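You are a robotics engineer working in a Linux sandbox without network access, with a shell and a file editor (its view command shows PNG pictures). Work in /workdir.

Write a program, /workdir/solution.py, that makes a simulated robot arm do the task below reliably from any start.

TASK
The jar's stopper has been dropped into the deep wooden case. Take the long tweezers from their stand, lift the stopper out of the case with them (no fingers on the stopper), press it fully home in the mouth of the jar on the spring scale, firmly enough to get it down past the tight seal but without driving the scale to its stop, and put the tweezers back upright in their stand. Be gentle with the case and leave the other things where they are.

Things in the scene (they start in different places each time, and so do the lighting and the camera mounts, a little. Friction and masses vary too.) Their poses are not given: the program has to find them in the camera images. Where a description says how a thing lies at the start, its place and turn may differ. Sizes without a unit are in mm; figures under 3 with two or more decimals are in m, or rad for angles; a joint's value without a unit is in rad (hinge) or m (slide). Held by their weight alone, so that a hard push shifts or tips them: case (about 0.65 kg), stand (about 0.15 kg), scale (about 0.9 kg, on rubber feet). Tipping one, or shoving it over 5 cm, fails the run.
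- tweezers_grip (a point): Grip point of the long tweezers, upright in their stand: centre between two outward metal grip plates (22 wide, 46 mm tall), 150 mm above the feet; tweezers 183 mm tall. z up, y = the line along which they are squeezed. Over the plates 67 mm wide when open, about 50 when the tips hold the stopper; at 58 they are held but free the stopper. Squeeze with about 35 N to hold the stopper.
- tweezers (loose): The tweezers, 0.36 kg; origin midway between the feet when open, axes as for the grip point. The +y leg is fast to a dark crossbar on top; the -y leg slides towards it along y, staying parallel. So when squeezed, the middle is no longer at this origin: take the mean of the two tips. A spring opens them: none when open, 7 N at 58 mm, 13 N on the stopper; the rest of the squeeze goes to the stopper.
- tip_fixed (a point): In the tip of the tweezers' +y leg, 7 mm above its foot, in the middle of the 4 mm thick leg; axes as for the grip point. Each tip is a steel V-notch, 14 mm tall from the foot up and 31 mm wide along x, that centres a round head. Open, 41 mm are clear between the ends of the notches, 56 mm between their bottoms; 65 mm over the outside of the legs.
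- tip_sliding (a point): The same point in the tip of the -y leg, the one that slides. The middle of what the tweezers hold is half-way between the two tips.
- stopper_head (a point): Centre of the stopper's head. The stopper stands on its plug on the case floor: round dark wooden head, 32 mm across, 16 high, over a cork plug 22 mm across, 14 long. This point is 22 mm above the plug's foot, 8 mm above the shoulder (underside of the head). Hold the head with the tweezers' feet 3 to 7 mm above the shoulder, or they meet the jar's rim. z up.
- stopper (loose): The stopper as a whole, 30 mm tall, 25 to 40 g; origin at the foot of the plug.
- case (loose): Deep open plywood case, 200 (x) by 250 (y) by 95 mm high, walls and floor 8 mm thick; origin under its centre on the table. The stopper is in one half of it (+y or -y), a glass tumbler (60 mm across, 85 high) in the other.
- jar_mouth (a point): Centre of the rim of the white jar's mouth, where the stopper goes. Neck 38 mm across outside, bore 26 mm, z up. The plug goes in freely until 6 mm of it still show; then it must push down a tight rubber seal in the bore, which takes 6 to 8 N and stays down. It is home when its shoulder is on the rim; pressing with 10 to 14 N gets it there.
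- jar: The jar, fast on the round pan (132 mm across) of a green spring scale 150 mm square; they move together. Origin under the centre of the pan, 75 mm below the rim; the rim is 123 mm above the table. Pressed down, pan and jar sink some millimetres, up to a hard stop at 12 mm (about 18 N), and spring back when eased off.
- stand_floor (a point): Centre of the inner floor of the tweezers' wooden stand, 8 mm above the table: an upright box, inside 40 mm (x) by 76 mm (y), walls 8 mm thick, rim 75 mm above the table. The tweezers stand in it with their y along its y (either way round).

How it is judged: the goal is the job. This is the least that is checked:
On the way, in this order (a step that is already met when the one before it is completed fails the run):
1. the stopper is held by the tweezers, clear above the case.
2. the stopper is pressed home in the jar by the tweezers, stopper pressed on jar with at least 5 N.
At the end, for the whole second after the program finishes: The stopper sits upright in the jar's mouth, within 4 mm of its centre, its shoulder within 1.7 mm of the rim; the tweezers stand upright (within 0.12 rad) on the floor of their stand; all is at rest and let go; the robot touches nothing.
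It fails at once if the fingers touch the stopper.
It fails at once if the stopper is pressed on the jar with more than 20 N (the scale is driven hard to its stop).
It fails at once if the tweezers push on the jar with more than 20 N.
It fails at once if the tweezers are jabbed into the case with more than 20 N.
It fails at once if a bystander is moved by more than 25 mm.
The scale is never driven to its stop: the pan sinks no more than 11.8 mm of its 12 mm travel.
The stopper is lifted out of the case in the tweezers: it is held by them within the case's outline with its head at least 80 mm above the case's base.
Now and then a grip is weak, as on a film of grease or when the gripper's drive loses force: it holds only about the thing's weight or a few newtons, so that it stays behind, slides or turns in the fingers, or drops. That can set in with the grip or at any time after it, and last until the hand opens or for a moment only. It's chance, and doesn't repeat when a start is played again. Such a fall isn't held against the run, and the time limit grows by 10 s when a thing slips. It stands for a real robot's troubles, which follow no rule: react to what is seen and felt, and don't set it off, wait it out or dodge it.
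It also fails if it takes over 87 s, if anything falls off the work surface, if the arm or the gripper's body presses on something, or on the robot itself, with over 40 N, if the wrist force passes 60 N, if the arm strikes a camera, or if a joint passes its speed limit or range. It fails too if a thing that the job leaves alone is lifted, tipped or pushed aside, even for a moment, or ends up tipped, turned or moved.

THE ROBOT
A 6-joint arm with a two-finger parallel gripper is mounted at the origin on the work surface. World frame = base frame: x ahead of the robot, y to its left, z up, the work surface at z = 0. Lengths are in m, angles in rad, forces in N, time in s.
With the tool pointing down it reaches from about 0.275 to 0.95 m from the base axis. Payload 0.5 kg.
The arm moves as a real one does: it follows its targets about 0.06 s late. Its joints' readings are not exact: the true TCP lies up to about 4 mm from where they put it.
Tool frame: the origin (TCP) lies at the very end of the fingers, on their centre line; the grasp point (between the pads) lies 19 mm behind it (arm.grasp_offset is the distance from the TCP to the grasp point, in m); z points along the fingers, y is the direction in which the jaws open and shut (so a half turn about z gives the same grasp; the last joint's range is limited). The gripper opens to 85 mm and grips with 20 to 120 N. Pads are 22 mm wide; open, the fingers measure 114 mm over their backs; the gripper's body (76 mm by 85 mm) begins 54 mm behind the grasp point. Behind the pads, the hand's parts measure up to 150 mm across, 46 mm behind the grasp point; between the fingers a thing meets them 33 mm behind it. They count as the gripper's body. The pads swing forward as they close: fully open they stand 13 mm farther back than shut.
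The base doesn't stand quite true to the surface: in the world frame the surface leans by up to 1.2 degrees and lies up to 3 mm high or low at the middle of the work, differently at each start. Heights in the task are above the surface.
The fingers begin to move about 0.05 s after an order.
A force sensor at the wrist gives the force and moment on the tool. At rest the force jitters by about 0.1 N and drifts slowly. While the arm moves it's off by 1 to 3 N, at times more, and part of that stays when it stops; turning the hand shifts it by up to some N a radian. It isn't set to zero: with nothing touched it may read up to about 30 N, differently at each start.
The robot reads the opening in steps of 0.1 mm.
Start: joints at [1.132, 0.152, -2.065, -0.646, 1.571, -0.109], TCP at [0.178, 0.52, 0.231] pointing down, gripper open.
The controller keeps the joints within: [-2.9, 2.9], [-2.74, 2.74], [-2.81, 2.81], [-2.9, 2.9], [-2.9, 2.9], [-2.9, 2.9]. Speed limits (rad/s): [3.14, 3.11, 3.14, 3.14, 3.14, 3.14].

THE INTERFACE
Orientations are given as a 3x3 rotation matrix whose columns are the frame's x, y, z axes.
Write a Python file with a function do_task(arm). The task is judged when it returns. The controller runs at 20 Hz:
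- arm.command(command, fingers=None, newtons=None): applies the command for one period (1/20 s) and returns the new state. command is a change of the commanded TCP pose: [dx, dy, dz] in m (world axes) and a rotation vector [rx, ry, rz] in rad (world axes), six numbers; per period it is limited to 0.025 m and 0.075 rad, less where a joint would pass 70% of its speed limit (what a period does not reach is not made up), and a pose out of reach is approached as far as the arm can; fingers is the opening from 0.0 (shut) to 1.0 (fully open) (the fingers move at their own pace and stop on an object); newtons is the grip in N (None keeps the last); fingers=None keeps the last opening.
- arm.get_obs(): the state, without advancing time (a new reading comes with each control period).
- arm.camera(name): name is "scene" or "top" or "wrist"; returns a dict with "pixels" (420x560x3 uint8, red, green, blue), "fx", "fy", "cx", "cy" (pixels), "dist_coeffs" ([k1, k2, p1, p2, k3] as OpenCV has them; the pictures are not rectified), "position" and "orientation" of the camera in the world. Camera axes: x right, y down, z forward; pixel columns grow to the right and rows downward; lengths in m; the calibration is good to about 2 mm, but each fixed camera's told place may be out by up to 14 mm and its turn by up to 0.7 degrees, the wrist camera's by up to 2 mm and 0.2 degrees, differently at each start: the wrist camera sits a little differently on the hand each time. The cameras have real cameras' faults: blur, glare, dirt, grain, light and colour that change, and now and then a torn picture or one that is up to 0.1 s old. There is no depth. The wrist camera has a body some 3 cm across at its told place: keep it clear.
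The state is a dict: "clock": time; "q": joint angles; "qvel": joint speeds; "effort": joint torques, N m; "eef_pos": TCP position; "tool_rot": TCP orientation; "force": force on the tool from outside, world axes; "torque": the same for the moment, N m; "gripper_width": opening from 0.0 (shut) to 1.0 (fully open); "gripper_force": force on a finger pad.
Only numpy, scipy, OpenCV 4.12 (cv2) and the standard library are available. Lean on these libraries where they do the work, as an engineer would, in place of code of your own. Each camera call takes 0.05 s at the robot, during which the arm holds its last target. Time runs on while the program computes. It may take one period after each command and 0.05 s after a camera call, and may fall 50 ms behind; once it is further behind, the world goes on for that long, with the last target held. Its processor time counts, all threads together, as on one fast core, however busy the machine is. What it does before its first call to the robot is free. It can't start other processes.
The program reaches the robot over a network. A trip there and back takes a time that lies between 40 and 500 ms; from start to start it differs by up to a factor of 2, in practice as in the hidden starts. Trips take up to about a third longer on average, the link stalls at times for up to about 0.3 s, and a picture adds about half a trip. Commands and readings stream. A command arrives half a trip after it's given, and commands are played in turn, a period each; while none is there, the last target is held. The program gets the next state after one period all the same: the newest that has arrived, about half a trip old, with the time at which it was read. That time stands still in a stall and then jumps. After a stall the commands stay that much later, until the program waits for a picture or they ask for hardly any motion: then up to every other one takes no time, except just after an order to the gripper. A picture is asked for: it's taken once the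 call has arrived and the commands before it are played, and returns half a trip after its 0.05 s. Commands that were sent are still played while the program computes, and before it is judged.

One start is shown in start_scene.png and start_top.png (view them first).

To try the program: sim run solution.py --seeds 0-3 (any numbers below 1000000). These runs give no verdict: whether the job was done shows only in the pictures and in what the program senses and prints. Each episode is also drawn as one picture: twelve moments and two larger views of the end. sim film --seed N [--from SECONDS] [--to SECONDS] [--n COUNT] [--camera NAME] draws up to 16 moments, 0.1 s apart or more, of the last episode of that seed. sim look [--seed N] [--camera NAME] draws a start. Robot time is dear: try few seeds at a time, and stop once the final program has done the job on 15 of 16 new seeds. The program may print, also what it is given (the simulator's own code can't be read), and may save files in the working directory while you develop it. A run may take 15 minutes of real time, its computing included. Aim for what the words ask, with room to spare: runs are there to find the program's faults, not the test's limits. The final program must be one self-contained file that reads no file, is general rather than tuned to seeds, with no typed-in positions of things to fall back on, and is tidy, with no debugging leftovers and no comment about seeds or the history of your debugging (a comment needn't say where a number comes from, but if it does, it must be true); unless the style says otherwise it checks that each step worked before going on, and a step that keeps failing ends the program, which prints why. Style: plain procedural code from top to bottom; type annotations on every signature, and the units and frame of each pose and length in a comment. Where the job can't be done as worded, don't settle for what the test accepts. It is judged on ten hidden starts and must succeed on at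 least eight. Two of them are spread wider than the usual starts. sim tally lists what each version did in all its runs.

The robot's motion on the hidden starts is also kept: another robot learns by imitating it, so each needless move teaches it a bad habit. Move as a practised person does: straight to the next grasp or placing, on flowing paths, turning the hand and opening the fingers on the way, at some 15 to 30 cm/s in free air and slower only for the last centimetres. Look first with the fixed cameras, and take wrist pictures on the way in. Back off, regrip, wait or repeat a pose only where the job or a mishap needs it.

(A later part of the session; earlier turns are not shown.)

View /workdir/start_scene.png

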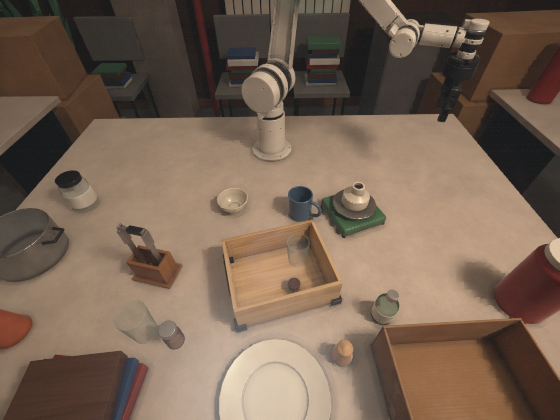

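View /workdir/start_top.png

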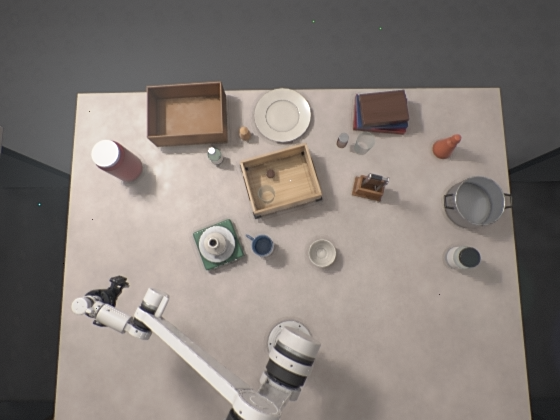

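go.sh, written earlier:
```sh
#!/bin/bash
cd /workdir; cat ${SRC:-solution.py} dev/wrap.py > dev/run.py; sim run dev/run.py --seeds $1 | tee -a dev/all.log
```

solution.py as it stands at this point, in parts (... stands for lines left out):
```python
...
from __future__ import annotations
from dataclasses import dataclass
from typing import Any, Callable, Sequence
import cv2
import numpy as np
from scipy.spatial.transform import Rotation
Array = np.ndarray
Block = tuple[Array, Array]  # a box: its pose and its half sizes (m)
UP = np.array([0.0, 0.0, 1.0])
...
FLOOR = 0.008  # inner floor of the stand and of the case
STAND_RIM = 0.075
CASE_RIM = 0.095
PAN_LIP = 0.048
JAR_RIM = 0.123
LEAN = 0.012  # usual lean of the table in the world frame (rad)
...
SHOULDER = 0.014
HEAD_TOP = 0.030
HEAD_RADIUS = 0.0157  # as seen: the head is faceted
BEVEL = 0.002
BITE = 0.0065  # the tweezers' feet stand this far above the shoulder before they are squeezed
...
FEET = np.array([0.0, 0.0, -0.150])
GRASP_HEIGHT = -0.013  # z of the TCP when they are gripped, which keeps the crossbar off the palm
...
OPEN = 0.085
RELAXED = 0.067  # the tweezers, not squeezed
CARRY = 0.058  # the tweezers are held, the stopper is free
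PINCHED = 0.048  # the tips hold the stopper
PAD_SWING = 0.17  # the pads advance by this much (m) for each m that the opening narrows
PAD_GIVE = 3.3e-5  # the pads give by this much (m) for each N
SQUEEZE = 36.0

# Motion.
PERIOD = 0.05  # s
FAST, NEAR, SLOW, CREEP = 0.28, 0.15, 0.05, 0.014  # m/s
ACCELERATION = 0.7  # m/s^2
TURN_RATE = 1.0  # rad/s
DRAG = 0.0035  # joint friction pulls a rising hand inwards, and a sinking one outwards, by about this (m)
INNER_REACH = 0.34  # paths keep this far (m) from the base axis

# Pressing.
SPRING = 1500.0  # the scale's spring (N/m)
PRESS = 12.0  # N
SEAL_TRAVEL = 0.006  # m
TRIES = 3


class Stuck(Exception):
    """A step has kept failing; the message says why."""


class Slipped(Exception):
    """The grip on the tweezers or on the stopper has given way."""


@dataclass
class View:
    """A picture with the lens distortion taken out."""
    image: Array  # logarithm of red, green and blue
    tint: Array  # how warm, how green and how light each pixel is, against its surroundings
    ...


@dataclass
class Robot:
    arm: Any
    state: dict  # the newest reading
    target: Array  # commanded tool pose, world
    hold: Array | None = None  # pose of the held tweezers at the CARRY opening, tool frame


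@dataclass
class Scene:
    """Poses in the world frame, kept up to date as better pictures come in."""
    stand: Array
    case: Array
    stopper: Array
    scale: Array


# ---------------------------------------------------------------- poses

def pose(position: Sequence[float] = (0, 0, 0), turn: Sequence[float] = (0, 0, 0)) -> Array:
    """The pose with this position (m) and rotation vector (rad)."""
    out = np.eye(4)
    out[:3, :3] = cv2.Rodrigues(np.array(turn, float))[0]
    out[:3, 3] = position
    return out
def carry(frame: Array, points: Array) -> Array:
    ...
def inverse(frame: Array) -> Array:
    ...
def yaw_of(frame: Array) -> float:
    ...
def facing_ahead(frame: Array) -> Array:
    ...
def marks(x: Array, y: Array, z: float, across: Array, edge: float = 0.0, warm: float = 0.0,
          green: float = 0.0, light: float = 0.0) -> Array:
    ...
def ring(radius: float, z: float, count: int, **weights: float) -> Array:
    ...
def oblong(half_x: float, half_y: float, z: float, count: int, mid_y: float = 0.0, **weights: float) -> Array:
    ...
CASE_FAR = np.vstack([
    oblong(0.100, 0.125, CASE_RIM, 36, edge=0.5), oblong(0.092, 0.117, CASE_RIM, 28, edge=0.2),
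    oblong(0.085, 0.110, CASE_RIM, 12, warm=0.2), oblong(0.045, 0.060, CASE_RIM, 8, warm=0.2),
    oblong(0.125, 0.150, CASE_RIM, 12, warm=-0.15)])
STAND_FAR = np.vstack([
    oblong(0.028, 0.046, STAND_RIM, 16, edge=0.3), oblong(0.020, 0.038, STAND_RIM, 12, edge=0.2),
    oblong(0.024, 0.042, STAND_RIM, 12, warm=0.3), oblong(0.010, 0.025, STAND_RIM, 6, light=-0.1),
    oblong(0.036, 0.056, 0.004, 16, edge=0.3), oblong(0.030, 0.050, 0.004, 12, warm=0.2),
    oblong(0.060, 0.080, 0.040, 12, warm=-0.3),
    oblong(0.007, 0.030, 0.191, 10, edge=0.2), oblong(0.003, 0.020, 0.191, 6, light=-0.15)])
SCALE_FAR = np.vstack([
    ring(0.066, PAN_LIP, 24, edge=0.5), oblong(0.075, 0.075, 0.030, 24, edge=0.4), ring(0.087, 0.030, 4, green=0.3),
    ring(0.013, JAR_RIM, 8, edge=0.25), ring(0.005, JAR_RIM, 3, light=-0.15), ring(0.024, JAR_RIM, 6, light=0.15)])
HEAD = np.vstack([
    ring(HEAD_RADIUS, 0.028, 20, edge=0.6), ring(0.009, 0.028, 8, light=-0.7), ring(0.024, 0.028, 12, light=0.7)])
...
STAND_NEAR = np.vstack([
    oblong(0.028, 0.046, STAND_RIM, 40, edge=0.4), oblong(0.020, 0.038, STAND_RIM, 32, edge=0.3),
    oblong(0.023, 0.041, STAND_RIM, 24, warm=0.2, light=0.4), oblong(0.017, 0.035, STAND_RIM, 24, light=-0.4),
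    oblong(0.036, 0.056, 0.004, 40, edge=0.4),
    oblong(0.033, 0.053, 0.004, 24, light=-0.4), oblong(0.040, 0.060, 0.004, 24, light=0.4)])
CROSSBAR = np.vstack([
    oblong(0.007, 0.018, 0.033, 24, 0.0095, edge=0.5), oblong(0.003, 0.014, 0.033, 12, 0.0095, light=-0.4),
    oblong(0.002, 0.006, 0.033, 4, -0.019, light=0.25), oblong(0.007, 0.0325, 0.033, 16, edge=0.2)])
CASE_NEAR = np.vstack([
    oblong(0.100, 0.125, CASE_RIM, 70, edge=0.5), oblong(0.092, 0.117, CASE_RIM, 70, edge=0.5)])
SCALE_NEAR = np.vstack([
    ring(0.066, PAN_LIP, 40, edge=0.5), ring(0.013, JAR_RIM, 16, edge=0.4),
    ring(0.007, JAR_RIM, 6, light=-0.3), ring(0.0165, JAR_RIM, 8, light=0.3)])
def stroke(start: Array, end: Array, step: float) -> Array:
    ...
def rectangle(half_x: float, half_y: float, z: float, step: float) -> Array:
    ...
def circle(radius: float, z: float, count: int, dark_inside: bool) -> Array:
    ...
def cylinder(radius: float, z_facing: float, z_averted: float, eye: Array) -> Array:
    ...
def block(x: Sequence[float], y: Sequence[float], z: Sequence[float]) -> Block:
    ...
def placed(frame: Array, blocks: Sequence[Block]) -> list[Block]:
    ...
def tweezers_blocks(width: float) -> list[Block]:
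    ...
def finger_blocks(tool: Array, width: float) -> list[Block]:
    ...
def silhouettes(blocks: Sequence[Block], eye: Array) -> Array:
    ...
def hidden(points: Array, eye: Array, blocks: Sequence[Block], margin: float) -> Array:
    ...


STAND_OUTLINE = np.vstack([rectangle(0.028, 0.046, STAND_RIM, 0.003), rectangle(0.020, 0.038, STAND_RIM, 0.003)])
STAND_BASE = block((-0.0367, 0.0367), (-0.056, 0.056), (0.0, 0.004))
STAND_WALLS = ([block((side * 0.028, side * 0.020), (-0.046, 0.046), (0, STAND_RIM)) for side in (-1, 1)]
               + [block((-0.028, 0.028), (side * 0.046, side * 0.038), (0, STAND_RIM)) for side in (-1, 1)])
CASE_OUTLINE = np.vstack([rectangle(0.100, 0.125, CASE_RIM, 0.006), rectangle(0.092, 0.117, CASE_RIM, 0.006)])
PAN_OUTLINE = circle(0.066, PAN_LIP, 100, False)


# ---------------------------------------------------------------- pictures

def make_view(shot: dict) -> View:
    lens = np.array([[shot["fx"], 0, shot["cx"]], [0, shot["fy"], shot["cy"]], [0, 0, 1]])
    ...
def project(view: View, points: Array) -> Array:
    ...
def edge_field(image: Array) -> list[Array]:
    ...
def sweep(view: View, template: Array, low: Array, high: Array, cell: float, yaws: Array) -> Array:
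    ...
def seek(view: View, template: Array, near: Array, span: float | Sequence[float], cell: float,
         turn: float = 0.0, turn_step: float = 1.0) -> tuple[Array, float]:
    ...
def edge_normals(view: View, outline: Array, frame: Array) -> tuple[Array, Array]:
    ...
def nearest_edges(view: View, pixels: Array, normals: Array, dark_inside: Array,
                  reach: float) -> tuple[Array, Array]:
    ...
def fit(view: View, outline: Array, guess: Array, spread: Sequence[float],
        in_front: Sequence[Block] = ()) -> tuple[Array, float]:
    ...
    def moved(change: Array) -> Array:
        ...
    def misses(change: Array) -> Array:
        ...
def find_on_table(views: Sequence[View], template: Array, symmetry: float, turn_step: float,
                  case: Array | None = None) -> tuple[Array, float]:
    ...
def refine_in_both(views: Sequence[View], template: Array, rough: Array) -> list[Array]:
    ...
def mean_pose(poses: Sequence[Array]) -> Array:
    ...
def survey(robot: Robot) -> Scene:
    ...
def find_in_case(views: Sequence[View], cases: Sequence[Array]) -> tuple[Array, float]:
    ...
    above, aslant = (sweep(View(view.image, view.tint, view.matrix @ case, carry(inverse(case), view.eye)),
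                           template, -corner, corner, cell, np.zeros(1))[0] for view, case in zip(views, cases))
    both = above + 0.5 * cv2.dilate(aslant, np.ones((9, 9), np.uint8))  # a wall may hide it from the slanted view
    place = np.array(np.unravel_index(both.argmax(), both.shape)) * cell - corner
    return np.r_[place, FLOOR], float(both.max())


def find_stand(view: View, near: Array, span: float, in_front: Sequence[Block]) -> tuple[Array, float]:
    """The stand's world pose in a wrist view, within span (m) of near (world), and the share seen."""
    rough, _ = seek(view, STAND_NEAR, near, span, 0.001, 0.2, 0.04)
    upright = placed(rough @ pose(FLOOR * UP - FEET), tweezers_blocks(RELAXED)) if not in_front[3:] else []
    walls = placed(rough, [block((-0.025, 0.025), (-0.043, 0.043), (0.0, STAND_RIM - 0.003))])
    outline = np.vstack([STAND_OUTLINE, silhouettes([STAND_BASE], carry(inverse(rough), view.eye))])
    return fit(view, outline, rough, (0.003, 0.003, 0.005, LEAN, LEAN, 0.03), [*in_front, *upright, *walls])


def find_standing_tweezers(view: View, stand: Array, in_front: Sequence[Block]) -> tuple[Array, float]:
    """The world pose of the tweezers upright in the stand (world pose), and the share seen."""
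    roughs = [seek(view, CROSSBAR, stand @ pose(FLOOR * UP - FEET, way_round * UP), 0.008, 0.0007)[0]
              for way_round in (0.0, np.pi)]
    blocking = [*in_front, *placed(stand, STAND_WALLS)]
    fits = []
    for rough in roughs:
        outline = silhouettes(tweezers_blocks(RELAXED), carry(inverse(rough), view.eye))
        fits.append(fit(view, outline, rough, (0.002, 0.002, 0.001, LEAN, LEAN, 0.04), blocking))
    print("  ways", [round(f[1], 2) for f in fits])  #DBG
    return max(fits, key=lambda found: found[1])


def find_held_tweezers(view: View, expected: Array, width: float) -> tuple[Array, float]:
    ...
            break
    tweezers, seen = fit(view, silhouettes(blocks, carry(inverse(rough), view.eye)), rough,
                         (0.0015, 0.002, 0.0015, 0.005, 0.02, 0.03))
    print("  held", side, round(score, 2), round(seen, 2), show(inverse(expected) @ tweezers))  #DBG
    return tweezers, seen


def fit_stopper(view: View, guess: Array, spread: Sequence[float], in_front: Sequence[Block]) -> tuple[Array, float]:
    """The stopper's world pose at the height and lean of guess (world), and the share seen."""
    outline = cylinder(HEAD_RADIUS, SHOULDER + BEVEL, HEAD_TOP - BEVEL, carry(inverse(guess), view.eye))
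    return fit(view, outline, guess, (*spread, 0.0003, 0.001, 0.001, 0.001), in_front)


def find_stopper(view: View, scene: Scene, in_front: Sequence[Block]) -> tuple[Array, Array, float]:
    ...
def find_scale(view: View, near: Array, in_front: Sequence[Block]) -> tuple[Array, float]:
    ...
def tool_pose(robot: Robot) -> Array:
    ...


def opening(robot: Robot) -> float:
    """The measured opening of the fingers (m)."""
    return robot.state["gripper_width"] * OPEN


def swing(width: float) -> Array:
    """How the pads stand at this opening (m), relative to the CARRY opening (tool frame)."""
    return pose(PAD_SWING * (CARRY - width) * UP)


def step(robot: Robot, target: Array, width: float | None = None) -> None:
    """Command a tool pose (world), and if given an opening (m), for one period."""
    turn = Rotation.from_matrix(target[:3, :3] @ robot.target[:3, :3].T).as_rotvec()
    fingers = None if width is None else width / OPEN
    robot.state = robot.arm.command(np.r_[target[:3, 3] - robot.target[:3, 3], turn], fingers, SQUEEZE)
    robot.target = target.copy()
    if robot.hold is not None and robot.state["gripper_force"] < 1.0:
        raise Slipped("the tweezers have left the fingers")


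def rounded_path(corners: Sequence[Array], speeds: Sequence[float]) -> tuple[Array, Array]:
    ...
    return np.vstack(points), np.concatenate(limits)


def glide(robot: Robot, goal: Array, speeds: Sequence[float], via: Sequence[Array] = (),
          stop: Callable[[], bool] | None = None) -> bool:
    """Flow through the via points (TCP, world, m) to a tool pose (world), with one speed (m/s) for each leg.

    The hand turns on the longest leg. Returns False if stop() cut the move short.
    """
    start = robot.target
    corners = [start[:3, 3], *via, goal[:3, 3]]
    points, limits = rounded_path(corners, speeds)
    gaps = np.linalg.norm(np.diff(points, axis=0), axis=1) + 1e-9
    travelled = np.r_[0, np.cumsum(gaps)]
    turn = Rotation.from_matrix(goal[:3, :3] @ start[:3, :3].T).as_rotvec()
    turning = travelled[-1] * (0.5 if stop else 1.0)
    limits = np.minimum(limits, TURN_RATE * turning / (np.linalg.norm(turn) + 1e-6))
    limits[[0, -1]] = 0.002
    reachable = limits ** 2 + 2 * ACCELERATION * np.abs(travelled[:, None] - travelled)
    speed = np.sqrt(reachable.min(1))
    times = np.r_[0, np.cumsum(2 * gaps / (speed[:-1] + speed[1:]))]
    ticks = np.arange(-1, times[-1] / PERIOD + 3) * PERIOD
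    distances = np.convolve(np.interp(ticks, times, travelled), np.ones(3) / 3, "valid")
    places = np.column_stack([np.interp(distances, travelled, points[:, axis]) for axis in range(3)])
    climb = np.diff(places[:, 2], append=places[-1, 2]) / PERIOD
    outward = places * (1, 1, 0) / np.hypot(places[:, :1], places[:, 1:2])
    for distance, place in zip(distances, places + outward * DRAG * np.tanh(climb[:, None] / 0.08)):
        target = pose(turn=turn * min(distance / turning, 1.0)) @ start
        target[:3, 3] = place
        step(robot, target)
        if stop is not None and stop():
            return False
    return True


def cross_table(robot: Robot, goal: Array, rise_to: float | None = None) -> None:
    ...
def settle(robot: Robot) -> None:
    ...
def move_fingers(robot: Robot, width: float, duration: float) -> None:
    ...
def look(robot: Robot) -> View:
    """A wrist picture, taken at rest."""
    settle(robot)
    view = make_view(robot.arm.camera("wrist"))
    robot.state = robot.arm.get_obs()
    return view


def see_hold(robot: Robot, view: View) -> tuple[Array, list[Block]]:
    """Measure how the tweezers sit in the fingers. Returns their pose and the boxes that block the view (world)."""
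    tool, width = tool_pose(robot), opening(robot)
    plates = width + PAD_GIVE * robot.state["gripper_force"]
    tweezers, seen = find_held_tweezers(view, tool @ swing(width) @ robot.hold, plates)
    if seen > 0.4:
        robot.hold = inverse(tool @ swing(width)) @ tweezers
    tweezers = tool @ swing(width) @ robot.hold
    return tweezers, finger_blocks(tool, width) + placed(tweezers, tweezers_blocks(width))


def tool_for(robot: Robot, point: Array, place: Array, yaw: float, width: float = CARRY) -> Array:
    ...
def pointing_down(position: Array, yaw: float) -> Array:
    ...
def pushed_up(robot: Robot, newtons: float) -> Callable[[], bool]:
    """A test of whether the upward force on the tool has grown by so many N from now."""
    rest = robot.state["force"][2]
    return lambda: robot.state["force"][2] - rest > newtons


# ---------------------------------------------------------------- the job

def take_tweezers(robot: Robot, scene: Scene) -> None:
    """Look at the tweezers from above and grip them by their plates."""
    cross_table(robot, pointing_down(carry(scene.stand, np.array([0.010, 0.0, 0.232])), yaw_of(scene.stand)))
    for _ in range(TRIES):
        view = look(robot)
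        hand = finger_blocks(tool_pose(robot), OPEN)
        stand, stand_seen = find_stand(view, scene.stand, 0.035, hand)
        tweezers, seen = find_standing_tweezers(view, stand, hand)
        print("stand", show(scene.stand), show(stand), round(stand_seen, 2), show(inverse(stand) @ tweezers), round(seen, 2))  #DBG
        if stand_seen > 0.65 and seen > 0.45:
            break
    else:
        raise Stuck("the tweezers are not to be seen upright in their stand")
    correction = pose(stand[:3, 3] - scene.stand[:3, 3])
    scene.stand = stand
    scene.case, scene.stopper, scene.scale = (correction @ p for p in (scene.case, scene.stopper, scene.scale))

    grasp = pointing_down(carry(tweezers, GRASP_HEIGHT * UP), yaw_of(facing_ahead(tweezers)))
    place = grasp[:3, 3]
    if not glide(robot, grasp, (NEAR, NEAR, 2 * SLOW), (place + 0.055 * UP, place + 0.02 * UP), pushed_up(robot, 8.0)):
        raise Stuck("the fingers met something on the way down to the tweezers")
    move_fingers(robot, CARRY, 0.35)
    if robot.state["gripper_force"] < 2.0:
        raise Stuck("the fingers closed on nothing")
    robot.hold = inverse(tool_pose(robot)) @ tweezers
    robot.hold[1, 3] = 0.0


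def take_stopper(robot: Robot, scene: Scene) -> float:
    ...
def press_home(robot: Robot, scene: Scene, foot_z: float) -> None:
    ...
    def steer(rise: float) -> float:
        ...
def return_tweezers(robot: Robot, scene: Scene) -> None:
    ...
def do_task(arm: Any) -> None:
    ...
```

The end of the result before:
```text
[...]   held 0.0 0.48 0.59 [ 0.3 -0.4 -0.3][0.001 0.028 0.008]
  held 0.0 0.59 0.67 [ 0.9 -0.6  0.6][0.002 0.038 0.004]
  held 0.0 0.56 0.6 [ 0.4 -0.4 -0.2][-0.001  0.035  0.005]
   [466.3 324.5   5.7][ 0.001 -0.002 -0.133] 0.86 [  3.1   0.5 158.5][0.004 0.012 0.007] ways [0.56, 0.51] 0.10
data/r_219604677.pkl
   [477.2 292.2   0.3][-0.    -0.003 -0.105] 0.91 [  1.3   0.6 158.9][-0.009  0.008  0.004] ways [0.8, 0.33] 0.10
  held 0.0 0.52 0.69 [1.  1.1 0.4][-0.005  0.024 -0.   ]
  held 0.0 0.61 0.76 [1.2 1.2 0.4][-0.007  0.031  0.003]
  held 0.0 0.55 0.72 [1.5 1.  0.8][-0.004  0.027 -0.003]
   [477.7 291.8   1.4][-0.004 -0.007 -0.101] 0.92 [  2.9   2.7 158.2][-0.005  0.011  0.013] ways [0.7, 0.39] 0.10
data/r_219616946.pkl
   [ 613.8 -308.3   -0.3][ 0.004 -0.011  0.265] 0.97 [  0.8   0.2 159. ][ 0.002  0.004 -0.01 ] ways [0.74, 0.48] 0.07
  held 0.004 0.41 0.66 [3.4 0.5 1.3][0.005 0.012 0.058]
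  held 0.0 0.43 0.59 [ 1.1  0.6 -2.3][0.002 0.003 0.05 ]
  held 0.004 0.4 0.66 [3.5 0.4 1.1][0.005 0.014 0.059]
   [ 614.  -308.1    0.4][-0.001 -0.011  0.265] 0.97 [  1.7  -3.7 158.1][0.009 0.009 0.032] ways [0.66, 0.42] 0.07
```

```bash
cd /workdir; python3 - <<'E'
s=open('solution.py').read()
def rep(a,b):
    global s
    assert s.count(a)==1,(s.count(a),a)
    s=s.replace(a,b)
def between(a,b,new):
    global s
    i=s.index(a);j=s.index(b,i) if b else len(s);s=s[:i]+new+s[j:]
between("def find_standing_tweezers","def fit_stopper",'''def find_standing_tweezers(view: View, near: Array, span: float, in_front: Sequence[Block]) -> tuple[Array, float]:
    """The world pose of upright tweezers within span (m) of near (world), either way round, and the share seen."""
    candidates = []
    for way_round in (0.0, np.pi):
        rough, score = seek(view, CROSSBAR, near @ pose(turn=way_round * UP), span, 0.0007)
        outline = silhouettes(tweezers_blocks(RELAXED), carry(inverse(rough), view.eye))
        tweezers, seen = fit(view, outline, rough, (0.002, 0.002, 0.001, LEAN, LEAN, 0.04), in_front)
        candidates.append((score + seen, tweezers, seen))
    print("  ways", [round(f[0], 2) for f in candidates])  #DBG
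    return max(candidates, key=lambda candidate: candidate[0])[1:]


def find_held_tweezers(view: View, expected: Array, width: float) -> tuple[Array, float]:
    """The world pose of the tweezers in the fingers, and the share seen; width (m) is that over their plates.

    They may have slid or turned between the pads from the expected pose (world).
    """
    blocks = tweezers_blocks(width)
    outline = silhouettes(blocks, carry(inverse(expected), view.eye))[::2]
    field = cv2.merge(edge_field(view.image))
    normals = edge_normals(view, outline, expected)[1]
    wanted = np.c_[normals[:, 1] ** 2 - normals[:, 0] ** 2, 2 * normals[:, 0] * normals[:, 1]]
    pads = expected @ pose(0.010 * UP)  # the middle of the patch that the pads press on, world
    score, rough = 0.0, expected
    for slide, tilt in ((0.004, 0.06), (0.030, 0.50)):  # m, rad
        shifts = np.mgrid[0:1, -0.003:0.0031:0.001, -slide:min(slide, 0.012) + 1e-4:0.001].reshape(3, -1).T
        for pitch in np.arange(-tilt, tilt + 0.01, 0.02):
            turned = pads @ pose(turn=(0, pitch, 0)) @ inverse(pads) @ expected
            points = carry(turned, outline[:, :3] + shifts[:, None])
            met = cv2.remap(field, project(view, points).astype(np.float32), None, cv2.INTER_LINEAR)
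            scores = np.einsum("spc,pc->s", met, wanted) / len(outline)
            if scores.max() > score:
                score, rough = float(scores.max()), turned @ pose(shifts[scores.argmax()])
        if score > 0.42:
            break
    tweezers, seen = fit(view, silhouettes(blocks, carry(inverse(rough), view.eye)), rough,
                         (0.0015, 0.002, 0.0015, 0.005, 0.02, 0.03))
    print("  held", slide, round(score, 2), round(seen, 2), show(inverse(expected) @ tweezers))  #DBG
    return tweezers, seen


''')
rep('''class Slipped(Exception):
    """The grip on the tweezers or on the stopper has given way."""
''','''class Mishap(Exception):
    """A step has failed, and the arm is where it can be tried again; the message says why."""


class Dropped(Mishap):
    """The tweezers have left the fingers."""
''')
rep('''tool frame


@dataclass
class Scene''','''tool frame
    foot: Array | None = None  # the foot of the pinched stopper, tweezers frame (m)


@dataclass
class Scene''')
rep('''    scale: Array

''','''    scale: Array
    in_jar: bool = False  # the stopper has been left in the jar's mouth
    home: bool = False  # and is known to be pressed home

''')
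rep('''        raise Slipped("the tweezers have left the fingers")''','''        raise Dropped("the tweezers have left the fingers")''')
between("def take_tweezers",None,'''def see_stand(robot: Robot, scene: Scene, span: float) -> Array | None:
    """With the empty hand above the stand: the world pose of the tweezers upright in it, or None.

    The stand is sought within span (m) of where it was thought to be.
    """
    for _ in range(TRIES):
        view = look(robot)
        fingers = finger_blocks(tool_pose(robot), OPEN)
        stand, stand_seen = find_stand(view, scene.stand, span, fingers, True)
        tweezers, seen = find_standing_tweezers(view, stand @ pose(FLOOR * UP - FEET), 0.008,
                                                fingers + placed(stand, STAND_WALLS))
        print("stand", show(scene.stand), show(stand), round(stand_seen, 2), show(inverse(stand) @ tweezers), round(seen, 2))  #DBG
        if stand_seen > 0.65 and seen > 0.45:
            scene.stand = stand
            return tweezers
    return None


def grip_tweezers(robot: Robot, tweezers: Array) -> None:
    """Come down on upright tweezers (world pose) and grip them by their plates."""
    grasp = pointing_down(carry(tweezers, GRASP_HEIGHT * UP), yaw_of(facing_ahead(tweezers)))
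    place, above = grasp[:3, 3], robot.target
    if not glide(robot, grasp, (NEAR, NEAR, MEDIUM), (place + 0.055 * UP, place + 0.02 * UP), pushed_up(robot, 8.0)):
        glide(robot, above, (NEAR,))
        raise Mishap("the fingers met something on the way down to the tweezers")
    move_fingers(robot, CARRY, 0.35)
    if robot.state["gripper_force"] < 2.0 or abs(opening(robot) - CARRY) > 0.004:
        move_fingers(robot, OPEN, 0.2)
        glide(robot, above, (NEAR,))
        raise Mishap("the fingers did not close on the tweezers")
    robot.hold = inverse(tool_pose(robot)) @ tweezers
    robot.hold[1, 3] = 0.0  # the fingers centre them


def take_tweezers(robot: Robot, scene: Scene) -> None:
    """Look at the tweezers in their stand from above, and grip them."""
    cross_table(robot, pointing_down(carry(scene.stand, np.array([0.010, 0.0, 0.232])), yaw_of(scene.stand)))
    thought = scene.stand
    tweezers = see_stand(robot, scene, 0.035)
    if tweezers is None:
        raise Stuck("the tweezers are not to be seen upright in their stand")
    correction = pose(scene.stand[:3, 3] - thought[:3, 3])  # the fixed cameras' error, much the same everywhere
    scene.case, scene.stopper, scene.scale = (correction @ p for p in (scene.case, scene.stopper, scene.scale))
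    grip_tweezers(robot, tweezers)


def take_stopper(robot: Robot, scene: Scene) -> None:
    """Look at the stopper past the tips, lower them round its head and squeeze."""
    yaw = yaw_of(scene.stand)
    over = scene.stopper[:3, 3] + carry(pose(turn=yaw * UP), np.array([-0.025, 0.0, 0.0]))
    over[2] = max(scene.case[2, 3] + CASE_RIM + 0.040, over[2] + 0.075)
    above = tool_for(robot, FEET, over, yaw)
    cross_table(robot, above, above[2, 3] + 0.015)
    for _ in range(TRIES):
        view = look(robot)
        tweezers, in_front = see_hold(robot, view)
        if scene.in_jar:
            rough, _ = seek(view, HEAD, scene.stopper, 0.010, 0.001)
            case, stopper, seen = scene.case, *fit_stopper(view, rough, (0.003, 0.003), in_front)
        else:
            case, stopper, seen = find_stopper(view, scene, in_front)
        print("stopper", show(scene.stopper), show(stopper), round(seen, 2))  #DBG
        if tweezers is not None and seen > 0.55:
            break
    else:
        raise Stuck("the stopper or the tweezers' tips are not to be seen")
    scene.case, scene.stopper = case, stopper

    goal = tool_for(robot, FEET, stopper[:3, 3] + (SHOULDER + BITE) * UP, yaw)
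    place = goal[:3, 3]
    aligned = np.r_[place[:2], robot.target[2, 3] - 0.028]
    if not glide(robot, goal, (NEAR, NEAR, SLOW), (aligned, place + 0.018 * UP), pushed_up(robot, 5.0)):
        raise Mishap("the tips met something on the way down to the stopper")
    move_fingers(robot, PINCHED - 0.008, 0.3)
    print("pinch", opening(robot), robot.state["gripper_force"], show(inverse(goal) @ tool_pose(robot)))  #DBG
    if not pinching(robot):
        move_fingers(robot, CARRY, 0.2)
        raise Mishap("the tips did not close on the stopper's head")
    robot.foot = carry(inverse(tool_pose(robot) @ swing(opening(robot)) @ robot.hold), stopper[:3, 3]) * UP


def aim_at_jar(robot: Robot, scene: Scene) -> None:
    """Carry the stopper to just above the jar, measuring both in one picture on the way in."""
    yaw, width = yaw_of(scene.stand), opening(robot)
    mouth = carry(scene.scale, JAR_RIM * UP)
    back = (robot.target[:3, 3] - mouth) * (1, 1, 0)
    aside = carry(pose(turn=yaw * UP), np.array([-0.040, 0.0, 0.030])) + back * 0.02 / max(np.linalg.norm(back), 0.1)
    above = tool_for(robot, robot.foot, mouth + aside, yaw, width)
    cross_table(robot, above, above[2, 3])
    for _ in range(TRIES):
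        view = look(robot)
        tweezers, in_front = see_hold(robot, view)
        if tweezers is None:
            continue
        stopper, stopper_seen = fit_stopper(view, tweezers @ pose(robot.foot), (0.002, 0.0005), in_front)
        scale, seen = find_scale(view, scene.scale, in_front + placed(stopper, [STOPPER_BLOCK]))
        print("jar", show(scene.scale), round(seen, 2), show(inverse(tweezers) @ stopper), round(stopper_seen, 2))  #DBG
        if seen > 0.5 and stopper_seen > 0.4:
            break
    else:
        raise Stuck("the jar's mouth or the stopper in the tips is not to be seen")
    scene.scale, robot.foot = scale, carry(inverse(tweezers), stopper[:3, 3])
    goal = tool_for(robot, robot.foot, carry(scale, (JAR_RIM + 0.006) * UP), yaw, width)
    glide(robot, goal, (NEAR, SLOW), (goal[:3, 3] + 0.014 * UP,), onward=INSERT)


def press_home(robot: Robot, scene: Scene) -> None:
    """Lower the plug into the bore, press it past the seal, ease off and let go."""
    mouth = carry(scene.scale, JAR_RIM * UP)
    foot = carry(swing(opening(robot)) @ robot.hold, robot.foot)  # tool frame (m)

    def sink(distance: float) -> float:
        """Go down by distance (m), keeping over the bore. Returns the foot's height above the unloaded rim (m)."""
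        off = mouth - carry(tool_pose(robot), foot)
        step(robot, pose(np.r_[np.clip(0.15 * off[:2], -0.0005, 0.0005), -distance]) @ robot.target)
        return carry(tool_pose(robot), foot)[2] - mouth[2]

    free = [robot.state["force"][2]]  # readings with nothing touched (N)
    force, levels = 0.0, []  # levels: where the foot would be if the scale sprang back (m above the rim)
    for _ in range(160):
        lead = robot.state["eef_pos"][2] - robot.target[2, 3]
        height = sink(np.clip((PRESS - force) / SPRING + 0.002 - lead, 0.0001, INSERT * PERIOD))
        if height > 0.003:
            free.append(robot.state["force"][2])
        force = robot.state["force"][2] - np.median(free[-6:])
        0 and print("   %.2f %.1f %.1f" % (robot.state["clock"], height * 1e3, force))  #DBG
        if force > 3.5:
            levels.append(height + force / SPRING)
        on_rim = bool(levels) and levels[-1] > -0.003 and force > 5.0
        if force > PRESS - 0.7 or on_rim or height < -0.040:
            break
    pressed = force > PRESS - 0.7
    print("press", np.round([levels[0], levels[-1], force], 4) if levels else None, len(free))  #DBG
    if not levels or levels[-1] > -0.005:
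        raise Mishap("the plug did not go into the bore")
    slid = levels[0] - levels[-1] > SEAL_TRAVEL + 0.0025 and levels[-1] < -SHOULDER - 0.0025

    sink(0.0)
    for _ in range(40):
        sink(-0.0012)
        if robot.state["force"][2] - np.median(free[-6:]) < 4.5:
            break
    robot.foot = None
    move_fingers(robot, CARRY, 0.25)
    scene.in_jar, scene.stopper = True, pose(mouth + (SEAL_TRAVEL / 3 - SHOULDER) * UP)
    if not pressed or slid or levels[-1] > 0.004 - SHOULDER:
        raise Mishap("the stopper was not felt to go home")
    scene.home = True


def return_tweezers(robot: Robot, scene: Scene) -> None:
    """Stand the tweezers on the floor of their stand, let go, and lift the hand clear."""
    above = tool_for(robot, FEET, carry(scene.stand, (STAND_RIM + 0.055) * UP), yaw_of(scene.stand))
    cross_table(robot, above, max(above[2, 3], robot.target[2, 3] + 0.06 * scene.in_jar))
    for _ in range(TRIES):
        view = look(robot)
        tweezers, in_front = see_hold(robot, view)
        stand, seen = find_stand(view, scene.stand, 0.015, in_front, False)
        print("stand again", show(stand), round(seen, 2))  #DBG
        if seen > 0.65:
            scene.stand = stand
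        if seen > 0.65 and tweezers is not None:
            break

    floor = carry(scene.stand, STAND_RIM * UP) + (FLOOR - STAND_RIM) * UP
    goal = tool_for(robot, FEET, floor, yaw_of(scene.stand))
    place = goal[:3, 3]
    touch, bump = pushed_up(robot, 2.5), pushed_up(robot, 5.5)
    glide(robot, pose(-0.007 * UP) @ goal, (NEAR, NEAR, SLOW, CREEP), [place + z * UP for z in (0.09, 0.018, 0.004)],
          lambda: bump() or (robot.state["eef_pos"][2] < place[2] + 0.006 and touch()))
    print("placed at", robot.state["eef_pos"] - place)  #DBG
    if robot.state["eef_pos"][2] > place[2] + 0.012:
        raise Mishap("the tweezers caught on the stand")
    robot.hold = None
    move_fingers(robot, OPEN, 0.35)
    glide(robot, pose(0.085 * UP) @ robot.target, (NEAR,))
    if see_stand(robot, scene, 0.015) is None:
        raise Stuck("the tweezers are not seen to stand upright in their stand")


def let_go(robot: Robot) -> None:
    """After losing the tweezers: open the hand and lift it clear of them."""
    robot.hold = robot.foot = None
    move_fingers(robot, OPEN, 0.15)
    glide(robot, pose(max(0.24 - robot.target[2, 3], 0.01) * UP) @ robot.target, (NEAR,))


def do_task(arm: Any) -> None:
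    robot = Robot(arm, arm.get_obs(), np.eye(4))
    robot.target = tool_pose(robot)
    try:
        scene = survey(robot)
        for _ in range(TRIES + 2):
            try:
                if robot.hold is None:
                    take_tweezers(robot, scene)
                if not scene.home:
                    if robot.foot is None:
                        take_stopper(robot, scene)
                    aim_at_jar(robot, scene)
                    press_home(robot, scene)
                return_tweezers(robot, scene)
                print("Done: the stopper is home and the tweezers are back in their stand.")
                return
            except Mishap as mishap:
                print("Mishap:", mishap, robot.state["clock"])
                if isinstance(mishap, Dropped):
                    let_go(robot)
        raise Stuck("too many mishaps")
    except Stuck as why:
        print("Stopped:", why)
''')
rep("FAST, NEAR, SLOW, CREEP = 0.28, 0.15, 0.05, 0.014","FAST, NEAR, MEDIUM, SLOW, INSERT, CREEP = 0.28, 0.15, 0.10, 0.05, 0.02, 0.014")
rep("PAN_OUTLINE =","STOPPER_BLOCK = block((-0.016, 0.016), (-0.016, 0.016), (0.0, HEAD_TOP))\nPAN_OUTLINE =")
rep("span: float, in_front: Sequence[Block]) -> tuple[Array, float]:\n    \"\"\"The stand's","span: float, in_front: Sequence[Block], filled: bool) -> tuple[Array, float]:\n    \"\"\"The stand's")
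rep("if not in_front[3:] else []","if filled else []")
rep("stop: Callable[[], bool] | None = None) -> bool:","stop: Callable[[], bool] | None = None, onward: float = 0.0) -> bool:")
rep("    The hand turns on the longest leg. Returns False if stop() cut the move short.","    The move ends at the speed onward (m/s). Returns False if stop() cut it short.")
rep("    limits[[0, -1]] = 0.002\n","    limits[[0, -1]] = 0.002, max(onward, 0.002)\n")
rep("times[-1] / PERIOD + 3)","times[-1] / PERIOD + (1 if onward else 3))")
rep('''def see_hold(robot: Robot, view: View) -> tuple[Array, list[Block]]:
    """Measure how the tweezers sit in the fingers. Returns their pose and the boxes that block the view (world)."""''','''def see_hold(robot: Robot, view: View) -> tuple[Array | None, list[Block]]:
    """Measure how the tweezers sit in the fingers.

    Returns their pose (world), or None if they are not seen, and the boxes (world) that block the view.
    """''')
rep('''    if seen > 0.4:
        robot.hold = inverse(tool @ swing(width)) @ tweezers
    tweezers = tool @ swing(width) @ robot.hold
    return tweezers, finger_blocks(tool, width) + placed(tweezers, tweezers_blocks(width))''','''    if seen > 0.42:
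        robot.hold = inverse(tool @ swing(width)) @ tweezers
    in_front = finger_blocks(tool, width) + placed(tool @ swing(width) @ robot.hold, tweezers_blocks(plates))
    return tweezers if seen > 0.42 else None, in_front''')
rep('''def swing(''','''def pinching(robot: Robot) -> bool:
    """Whether the opening is that of the tips closed on the stopper's head."""
    return -0.0015 < opening(robot) - PINCHED < 0.004


def swing(''')
open('solution.py','w').write(s)
E
dev/go.sh 10-17 | grep -v "drawn\|printed"
```

```text
seed 10: ran (26.52 s, 0.34 s of it while the program computed)
  peaks (forces smoothed over 0.04 s; joint_speed as a share of its limit): {'wrist_N': 8.5, 'joint_speed': 0.26}
    survey 0.7687632441520691 1.0850493907928467 1.038243293762207 1.3227558135986328
      ways [1.57, 0.92]
    stand [ 450. -329.    0.][0.    0.    0.239] [ 449.  -339.6   -0.9][0.002 0.005 0.281] 0.93 [  1.2  -0.4 158.2][ 0.005  0.007 -0.009] 0.77
      held 0.004 0.48 0.69 [1.6 1.6 0.2][-0.005  0.006 -0.004]
      case 1.04 0.59 0.96 [586.3  33.7   0.6][ 0.004  0.008 -0.011]
    stopper [605.   71.4   7.1][0. 0. 0.] [608.8  76.7   8.5][0. 0. 0.] 1.0
    pinch 0.04778114754098361 37.435752153396606 [-0.  -0.6  0.4][ 0.  0. -0.]
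      held 0.004 0.67 0.74 [ 0.3 -0.3  0.6][0.003 0.019 0.   ]
      scale 1.05 1.0 1.0 [367.7 368.5   6.1][0.    0.    1.414] [368.2 368.1   6.1][0.    0.    1.414]
    jar [361.5 369.9  -0.9][0.    0.    1.414] 1.0 [   2.1   -0.  -168.4][ 0.  0. -0.] 0.95
    press [-0.0073 -0.0164 11.3398] 9
      held 0.004 0.56 0.71 [-0.1  0.4 -0.1][-0.003 -0.008 -0.002]
    stand again [ 448.8 -339.9   -0.7][0.    0.005 0.282] 0.89
    placed at [-0.0003  0.0002  0.0013]
      ways [1.38, 1.06]
    stand [ 448.8 -339.9   -0.7][0.    0.005 0.282] [ 448.9 -339.4   -0.3][-0.002  0.005  0.281] 0.94 [  1.2  -5.  158. ][ 0.009  0.009 -0.03 ] 0.65
    Done: the stopper is home and the tweezers are back in their stand.
    LOG /workdir/dev/data/r_219819726.pkl clock 24.8917
seed 11: ran (24.76 s, 0.37 s of it while the program computed)
  peaks (forces smoothed over 0.04 s; joint_speed as a share of its limit): {'wrist_N': 7.55, 'joint_speed': 0.2}
    survey 0.687208890914917 1.0792170763015747 1.1435844898223877 1.0973894596099854
      ways [1.62, 0.82]
    stand [479.5 353.5   0. ][ 0.     0.    -0.284] [489.2 361.   -3.5][-0.006 -0.019 -0.293] 0.94 [  1.2   0.4 158.8][-0.005  0.012 -0.001] 0.74
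      held 0.004 0.57 0.73 [ 0.9 -0.2 -0.6][ 0.002 -0.001 -0.007]
      case 0.87 0.54 0.82 [ 501.6 -101.3   -0.9][-0.012 -0.007 -0.687]
    stopper [565.8 -75.7   4.5][ 0.     0.    -0.688] [564.4 -84.4   7. ][-0.    -0.    -0.688] 0.94
    pinch 0.04778114754098361 37.388824224472046 [-0.1  0.2  0.2][-0.     0.001  0.001]
      held 0.004 0.64 0.74 [ 0.   0.2 -0.2][-0.003  0.015  0.02 ]
      scale 1.01 1.0 1.0 [ 413.2 -431.9    1.4][-0.    0.   -0.03] [ 412.7 -430.7    1.4][-0.    0.   -0.03]
    jar [ 415.7 -425.5   -3.5][ 0.    0.   -0.03] 1.0 [   1.6    0.  -168.6][-0.  0. -0.] 0.95
    press [-0.0088 -0.0156 11.388 ] 8
      held 0.004 0.6 0.7 [ 0.5 -0.1  0.9][ 0.002 -0.004 -0.015]
    stand again [489.4 360.7  -2.4][-0.014 -0.017 -0.291] 0.94
    placed at [-0.0001  0.0007  0.    ]
      ways [1.59, 0.74]
    stand [489.4 360.7  -2.4][-0.014 -0.017 -0.291] [489.3 360.9  -3.2][-0.011 -0.018 -0.295] 0.9 [  1.2   3.4 158.6][-0.001  0.013  0.009] 0.75
    Done: the stopper is home and the tweezers are back in their stand.
    LOG /workdir/dev/data/r_219820164.pkl clock 23.15
seed 12: ran (25.75 s, 0.28 s of it while the program computed)
  peaks (forces smoothed over 0.04 s; joint_speed as a share of its limit): {'wrist_N': 9.77, 'joint_speed': 0.26}
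    survey 0.7167917490005493 0.9532551169395447 1.1918210983276367 1.3067246675491333
      ways [1.69, 0.87]
    stand [ 415.  -307.5    0. ][ 0.     0.    -0.329] [ 414.4 -317.     5.8][-0.01  -0.018 -0.308] 0.88 [  0.9   0.6 158.9][-0.005  0.008  0.003] 0.81
      held 0.004 0.45 0.69 [ 1.8  0.3 -0.6][ 0.007  0.001 -0.01 ]
      case 1.06 0.59 0.92 [601.5  62.6   5.3][-0.007 -0.017 -0.167]
    stopper [625.7 104.2  13.8][ 0.     0.    -0.179] [624.  107.7  13.2][-0.     0.    -0.179] 0.9
    pinch 0.04765573770491803 37.343371510505676 [-0.3 -0.3  0.4][-0.001  0.001 -0.   ]
      held 0.004 0.61 0.66 [0.9 0.2 2.4][-0.002  0.017  0.012]
      scale 1.06 1.0 0.92 [406.1 401.9  -0. ][-0.    -0.     0.015] [404.9 402.3  -0. ][-0.    -0.     0.015]
    jar [410.9 392.    5.8][0.    0.    0.015] 0.92 [   1.5    0.  -168.4][-0.  0. -0.] 0.95
    press [-0.0057 -0.0125 11.4706] 9
      held 0.004 0.61 0.67 [-0.1  0.2 -0.9][ 0.001 -0.004 -0.003]
    stand again [ 414.5 -316.8    6. ][-0.004 -0.021 -0.308] 0.91
    placed at [-0.0001  0.0001  0.002 ]
      ways [1.63, 0.94]
    stand [ 414.5 -316.8    6. ][-0.004 -0.021 -0.308] [ 414.2 -317.3    6.6][-0.008 -0.014 -0.308] 0.83 [ -0.6   2.7 158.6][-0.005  0.007 -0.002] 0.81
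    Done: the stopper is home and the tweezers are back in their stand.
    LOG /workdir/dev/data/r_219820761.pkl clock 24.1417
seed 13: ran (27.24 s, 0.28 s of it while the program computed)
  peaks (forces smoothed over 0.04 s; joint_speed as a share of its limit): {'wrist_N': 11.67, 'joint_speed': 0.25}
    survey 0.7668997049331665 0.9332274198532104 1.0667238235473633 1.0855703353881836
      ways [1.47, 1.02]
    stand [ 507.  -320.5    0. ][ 0.     0.    -0.404] [ 501.4 -332.    -0.5][-0.008  0.003 -0.395] 0.96 [  1.8   0.4 159.5][ 0.01  -0.004 -0.018] 0.65
      held 0.004 0.49 0.68 [ 1.5 -0.7 -0.2][-0.002  0.019  0.015]
      case 0.91 0.7 0.98 [577.8 -94.2   0.9][-0.006  0.007 -0.385]
    stopper [564.7 -71.9   7.5][ 0.     0.    -0.389] [569.1 -71.4   8.8][-0.    -0.    -0.389] 0.96
    pinch 0.04778114754098361 37.20905005931854 [-0.6 -0.4  0.5][-0.001  0.    -0.   ]
      held 0.004 0.59 0.7 [ 0.5 -0.3  0.1][-0.002  0.013 -0.004]
      scale 1.14 1.0 1.0 [395.9 442.2   5.6][ 0.    -0.     0.277] [396.4 441.9   5.6][0.    0.    0.277]
    jar [395.9 441.   -0.5][0.    0.    0.277] 1.0 [   1.3   -0.  -168.3][ 0.  0. -0.] 0.95
    press [-0.0072 -0.0138 11.3312] 9
      held 0.004 0.58 0.71 [0.1 0.3 0.5][-0.001  0.003  0.001]
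    stand again [ 501.2 -331.8   -0.7][-0.001  0.003 -0.396] 0.96
    placed at [ 0.0011 -0.0007  0.0021]
      ways [1.43, 1.04]
    stand [ 501.2 -331.8   -0.7][-0.001  0.003 -0.396] [ 501.6 -331.7   -0.3][-0.004  0.002 -0.398] 0.91 [  2.4   2.  158.3][-0.002  0.009 -0.003] 0.69
    Done: the stopper is home and the tweezers are back in their stand.
    LOG /workdir/dev/data/r_219821995.pkl clock 25.6
seed 14: ran (23.01 s, 0.55 s of it while the program computed)
  peaks (forces smoothed over 0.04 s; joint_speed as a share of its limit): {'wrist_N': 9.22, 'joint_speed': 0.17}
    survey 0.7497813701629639 1.0916550159454346 1.162621259689331 0.9655320644378662
      ways [1.63, 0.76]
    stand [523. 257.   0.][0.    0.    0.164] [526.1 244.6  -0.2][-0.007 -0.017  0.179] 0.95 [  0.8   0.8 158.9][-0.003  0.008 -0.002] 0.76
      held 0.004 0.45 0.77 [ 2.  -0.2 -0.2][ 0.004  0.002 -0.003]
      case 0.78 0.61 0.84 [546.1 -21.    1.9][-0.004 -0.003  0.233]
    stopper [558.5 -63.2   7.8][0.    0.    0.239] [552.  -64.2  10.1][ 0.    -0.     0.239] 0.88
    pinch 0.04778114754098361 37.33280897140503 [-0.1 -0.6  0.3][0. 0. 0.]
      held 0.004 0.59 0.67 [0.8 0.3 1.3][-0.003  0.02   0.011]
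      scale 1.04 1.0 1.0 [ 558.9 -391.7    5.4][0.    0.    1.204] [ 558.2 -390.8    5.4][-0.     0.     1.204]
    jar [ 565.6 -389.9   -0.2][0.    0.    1.204] 1.0 [   1.2    0.  -168.4][-0.  0. -0.] 0.89
    press [-0.0061 -0.0125 11.5108] 8
      held 0.004 0.6 0.72 [-0.3 -0.2 -0.2][ 0.002 -0.007 -0.006]
    stand again [526.2 244.8   0.8][-0.008 -0.018  0.177] 0.9
    placed at [0.0002 0.0004 0.0012]
      ways [1.73, 0.86]
    stand [526.2 244.8   0.8][-0.008 -0.018  0.177] [526.2 245.    1.1][-0.005 -0.017  0.179] 0.88 [  1.5   4.  158.5][-0.005  0.008 -0.001] 0.81
    Done: the stopper is home and the tweezers are back in their stand.
    LOG /workdir/dev/data/r_219849433.pkl clock 21.4167
seed 15: ran (18.22 s, 0.27 s of it while the program computed)
  peaks (forces smoothed over 0.04 s; joint_speed as a share of its limit): {'wrist_N': 7.65, 'joint_speed': 0.18}
    survey 0.7565673589706421 1.0497044324874878 1.0990546941757202 0.8276327848434448
      ways [1.54, 0.87]
    stand [373.5 285.    0. ][ 0.     0.    -0.119] [372.7 286.1   5.1][ 0.001 -0.006 -0.115] 0.86 [  0.8  -1.7 158.2][ 0.01   0.007 -0.012] 0.79
      held 0.004 0.55 0.71 [ 0.9  2.3 -2.3][ 0.002 -0.001 -0.003]
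      case 0.71 0.43 0.9 [570.3 -48.4   8.6][-0.004  0.001 -0.543]
    stopper [629.4 -30.1  13.1][ 0.     0.    -0.554] [629.  -36.   16.4][-0.     0.    -0.554] 0.81
    pinch 0.046652459016393436 36.860745549201965 [-0.1  0.2  0.4][-0.     0.001  0.001]
      held 0.004 0.63 0.7 [ 0.6 -0.1  1.6][-0.     0.015  0.003]
      scale 0.88 1.0 1.0 [ 435.3 -385.5   -7. ][ 0.    -0.     0.277] [ 435.5 -386.4   -7. ][ 0.    -0.     0.277]
    jar [ 442.7 -374.4    5.1][0.    0.    0.277] 1.0 [   3.7    0.  -168.2][-0.  0.  0.] 0.94
    press [0.0033 0.0033 5.7733] 9
    Mishap: the plug did not go into the bore 12.95
      held 0.004 0.62 0.68 [ 0.3 -0.1 -0.2][-0.001  0.001  0.002]
      scale 1.12 1.0 1.0 [ 435.3 -385.    -7.1][ 0.    -0.     0.277] [ 435.5 -385.9   -7.1][0.    0.    0.277]
    jar [ 435.5 -386.4   -7. ][ 0.    -0.     0.277] 1.0 [   4.2    0.1 -168.2][-0.  0.  0.] 0.64
    press [0.001  0.0013 5.6094] 8
    Mishap: the plug did not go into the bore 15.3167
      held 0.004 0.58 0.6 [-0.2 -0.2 -0.1][ 0.002  0.    -0.008]
      scale 0.7 1.0 0.38 [ 435.2 -384.9   -7.3][ 0.    -0.     0.277] [ 436.5 -384.5   -7.3][0.    0.    0.277]
    jar [ 435.5 -385.9   -7.1][0.    0.    0.277] 0.38 [   5.8    0.1 -168.3][-0.  0. -0.] 0.2
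      held 0.004 0.57 0.62 [-0.1 -0.1 -0. ][ 0.    -0.    -0.001]
      scale 0.7 1.0 0.48 [ 435.2 -384.9   -7.4][ 0.    -0.     0.277] [ 437.6 -386.7   -7.4][0.    0.    0.277]
    jar [ 435.5 -385.9   -7.1][0.    0.    0.277] 0.48 [   5.8    0.1 -168.3][-0.  0. -0.] 0.2
      held 0.004 0.56 0.61 [0.1 0.  0.1][0.    0.    0.001]
      scale 0.7 1.0 0.48 [ 435.2 -384.9   -7.5][ 0.    -0.     0.277] [ 437.6 -386.8   -7.4][0.    0.    0.277]
    jar [ 435.5 -385.9   -7.1][0.    0.    0.277] 0.48 [   5.6    0.1 -168.2][-0.  0. -0.] 0.2
    Stopped: the jar's mouth or the stopper in the tips is not to be seen
    LOG /workdir/dev/data/r_219848585.pkl clock 16.675
seed 16: ran (23.58 s, 0.55 s of it while the program computed)
  peaks (forces smoothed over 0.04 s; joint_speed as a share of its limit): {'wrist_N': 10.03, 'joint_speed': 0.26}
    survey 0.7297854423522949 0.9018001556396484 1.1010454893112183 1.1940630674362183
      ways [1.7, 0.77]
    stand [ 428.  -230.5    0. ][0.    0.    0.269] [ 423.9 -234.9    6.7][-0.012 -0.003  0.286] 0.96 [  1.4   0.6 158.5][-0.005  0.009  0.007] 0.79
      held 0.004 0.46 0.73 [ 1.3  0.6 -0.2][ 0.007  0.006 -0.01 ]
      case 0.9 0.65 0.94 [500.7 -17.4   5.2][-0.01   0.001 -0.001]
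    stopper [501.9  30.6  14.7][0. 0. 0.] [501.7  31.6  12.8][ 0. -0. -0.] 0.96
    pinch 0.04765573770491803 37.41744518280029 [ 0.2 -0.5  0.1][0.    0.001 0.   ]
      held 0.004 0.61 0.74 [0.4 0.1 0.7][-0.003  0.015  0.01 ]
      scale 1.13 1.0 0.98 [446.7 317.8   3.8][-0.    -0.     0.157] [446.3 318.5   3.8][-0.    -0.     0.157]
    jar [443.9 311.1   6.7][0.    0.    0.157] 0.98 [   1.5    0.1 -168.6][-0.  0. -0.] 0.95
    press [-0.0079 -0.0143 11.3531] 8
      held 0.004 0.65 0.69 [0.3 0.  0.8][ 0.002  0.001 -0.004]
    stand again [ 422.5 -235.     5. ][-0.002  0.007  0.283] 0.91
    placed at [0.0006 0.0004 0.0039]
      ways [1.53, 0.73]
    stand [ 422.5 -235.     5. ][-0.002  0.007  0.283] [ 423.7 -235.4    6.5][-0.01  -0.001  0.289] 0.91 [  1.7   3.4 158.7][-0.005  0.008  0.033] 0.65
    Done: the stopper is home and the tweezers are back in their stand.
    LOG /workdir/dev/data/r_219853942.pkl clock 22.0417
seed 17: ran (24.02 s, 0.28 s of it while the program computed)
  peaks (forces smoothed over 0.04 s; joint_speed as a share of its limit): {'wrist_N': 10.55, 'joint_speed': 0.23}
    survey 0.7282403111457825 1.0129966735839844 0.9964594841003418 0.7961021661758423
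      ways [1.62, 0.96]
    stand [385.  290.5   0. ][0.    0.    0.105] [394.7 283.7   7.4][ 0.009 -0.014  0.096] 0.92 [  0.9   0.2 159. ][-0.001  0.011 -0.012] 0.76
      held 0.004 0.54 0.74 [ 1.1  0.7 -1.4][-0.001 -0.003 -0.002]
      case 0.58 0.37 0.88 [ 592.8 -143.9    2.1][ 0.006 -0.002 -0.472]
    stopper [ 641.4 -102.1   15.4][ 0.     0.    -0.464] [ 640.6 -102.1   10.4][ 0.    -0.    -0.464] 0.75
    pinch 0.04765573770491803 37.39123463630676 [-0.2 -0.6  0.5][ 0.  0. -0.]
      held 0.004 0.63 0.66 [0.4 0.4 1.1][-0.003  0.016  0.01 ]
      scale 1.02 1.0 1.0 [ 392.7 -431.5   -3.3][ 0.    -0.     0.075] [ 392.7 -431.9   -3.3][ 0.    -0.     0.075]
    jar [ 400.7 -425.8    7.4][0.    0.    0.075] 1.0 [   1.5   -0.  -168.2][ 0.  0. -0.] 0.95
    press [-0.0073 -0.0142 11.3799] 8
      held 0.004 0.62 0.75 [-0.1 -0.5 -0.4][ 0.001 -0.006 -0.013]
    stand again [394.8 283.2   8.3][ 0.004 -0.012  0.097] 0.79
    placed at [ 0.0003  0.0004 -0.0003]
      ways [1.51, 1.17]
    stand [394.8 283.2   8.3][ 0.004 -0.012  0.097] [394.8 283.9   9.5][-0.003 -0.009  0.094] 0.9 [  1.1  -4.4 157.7][0.008 0.006 0.005] 0.7
    Done: the stopper is home and the tweezers are back in their stand.
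    LOG /workdir/dev/data/r_219856382.pkl clock 22.4167
8 run
```

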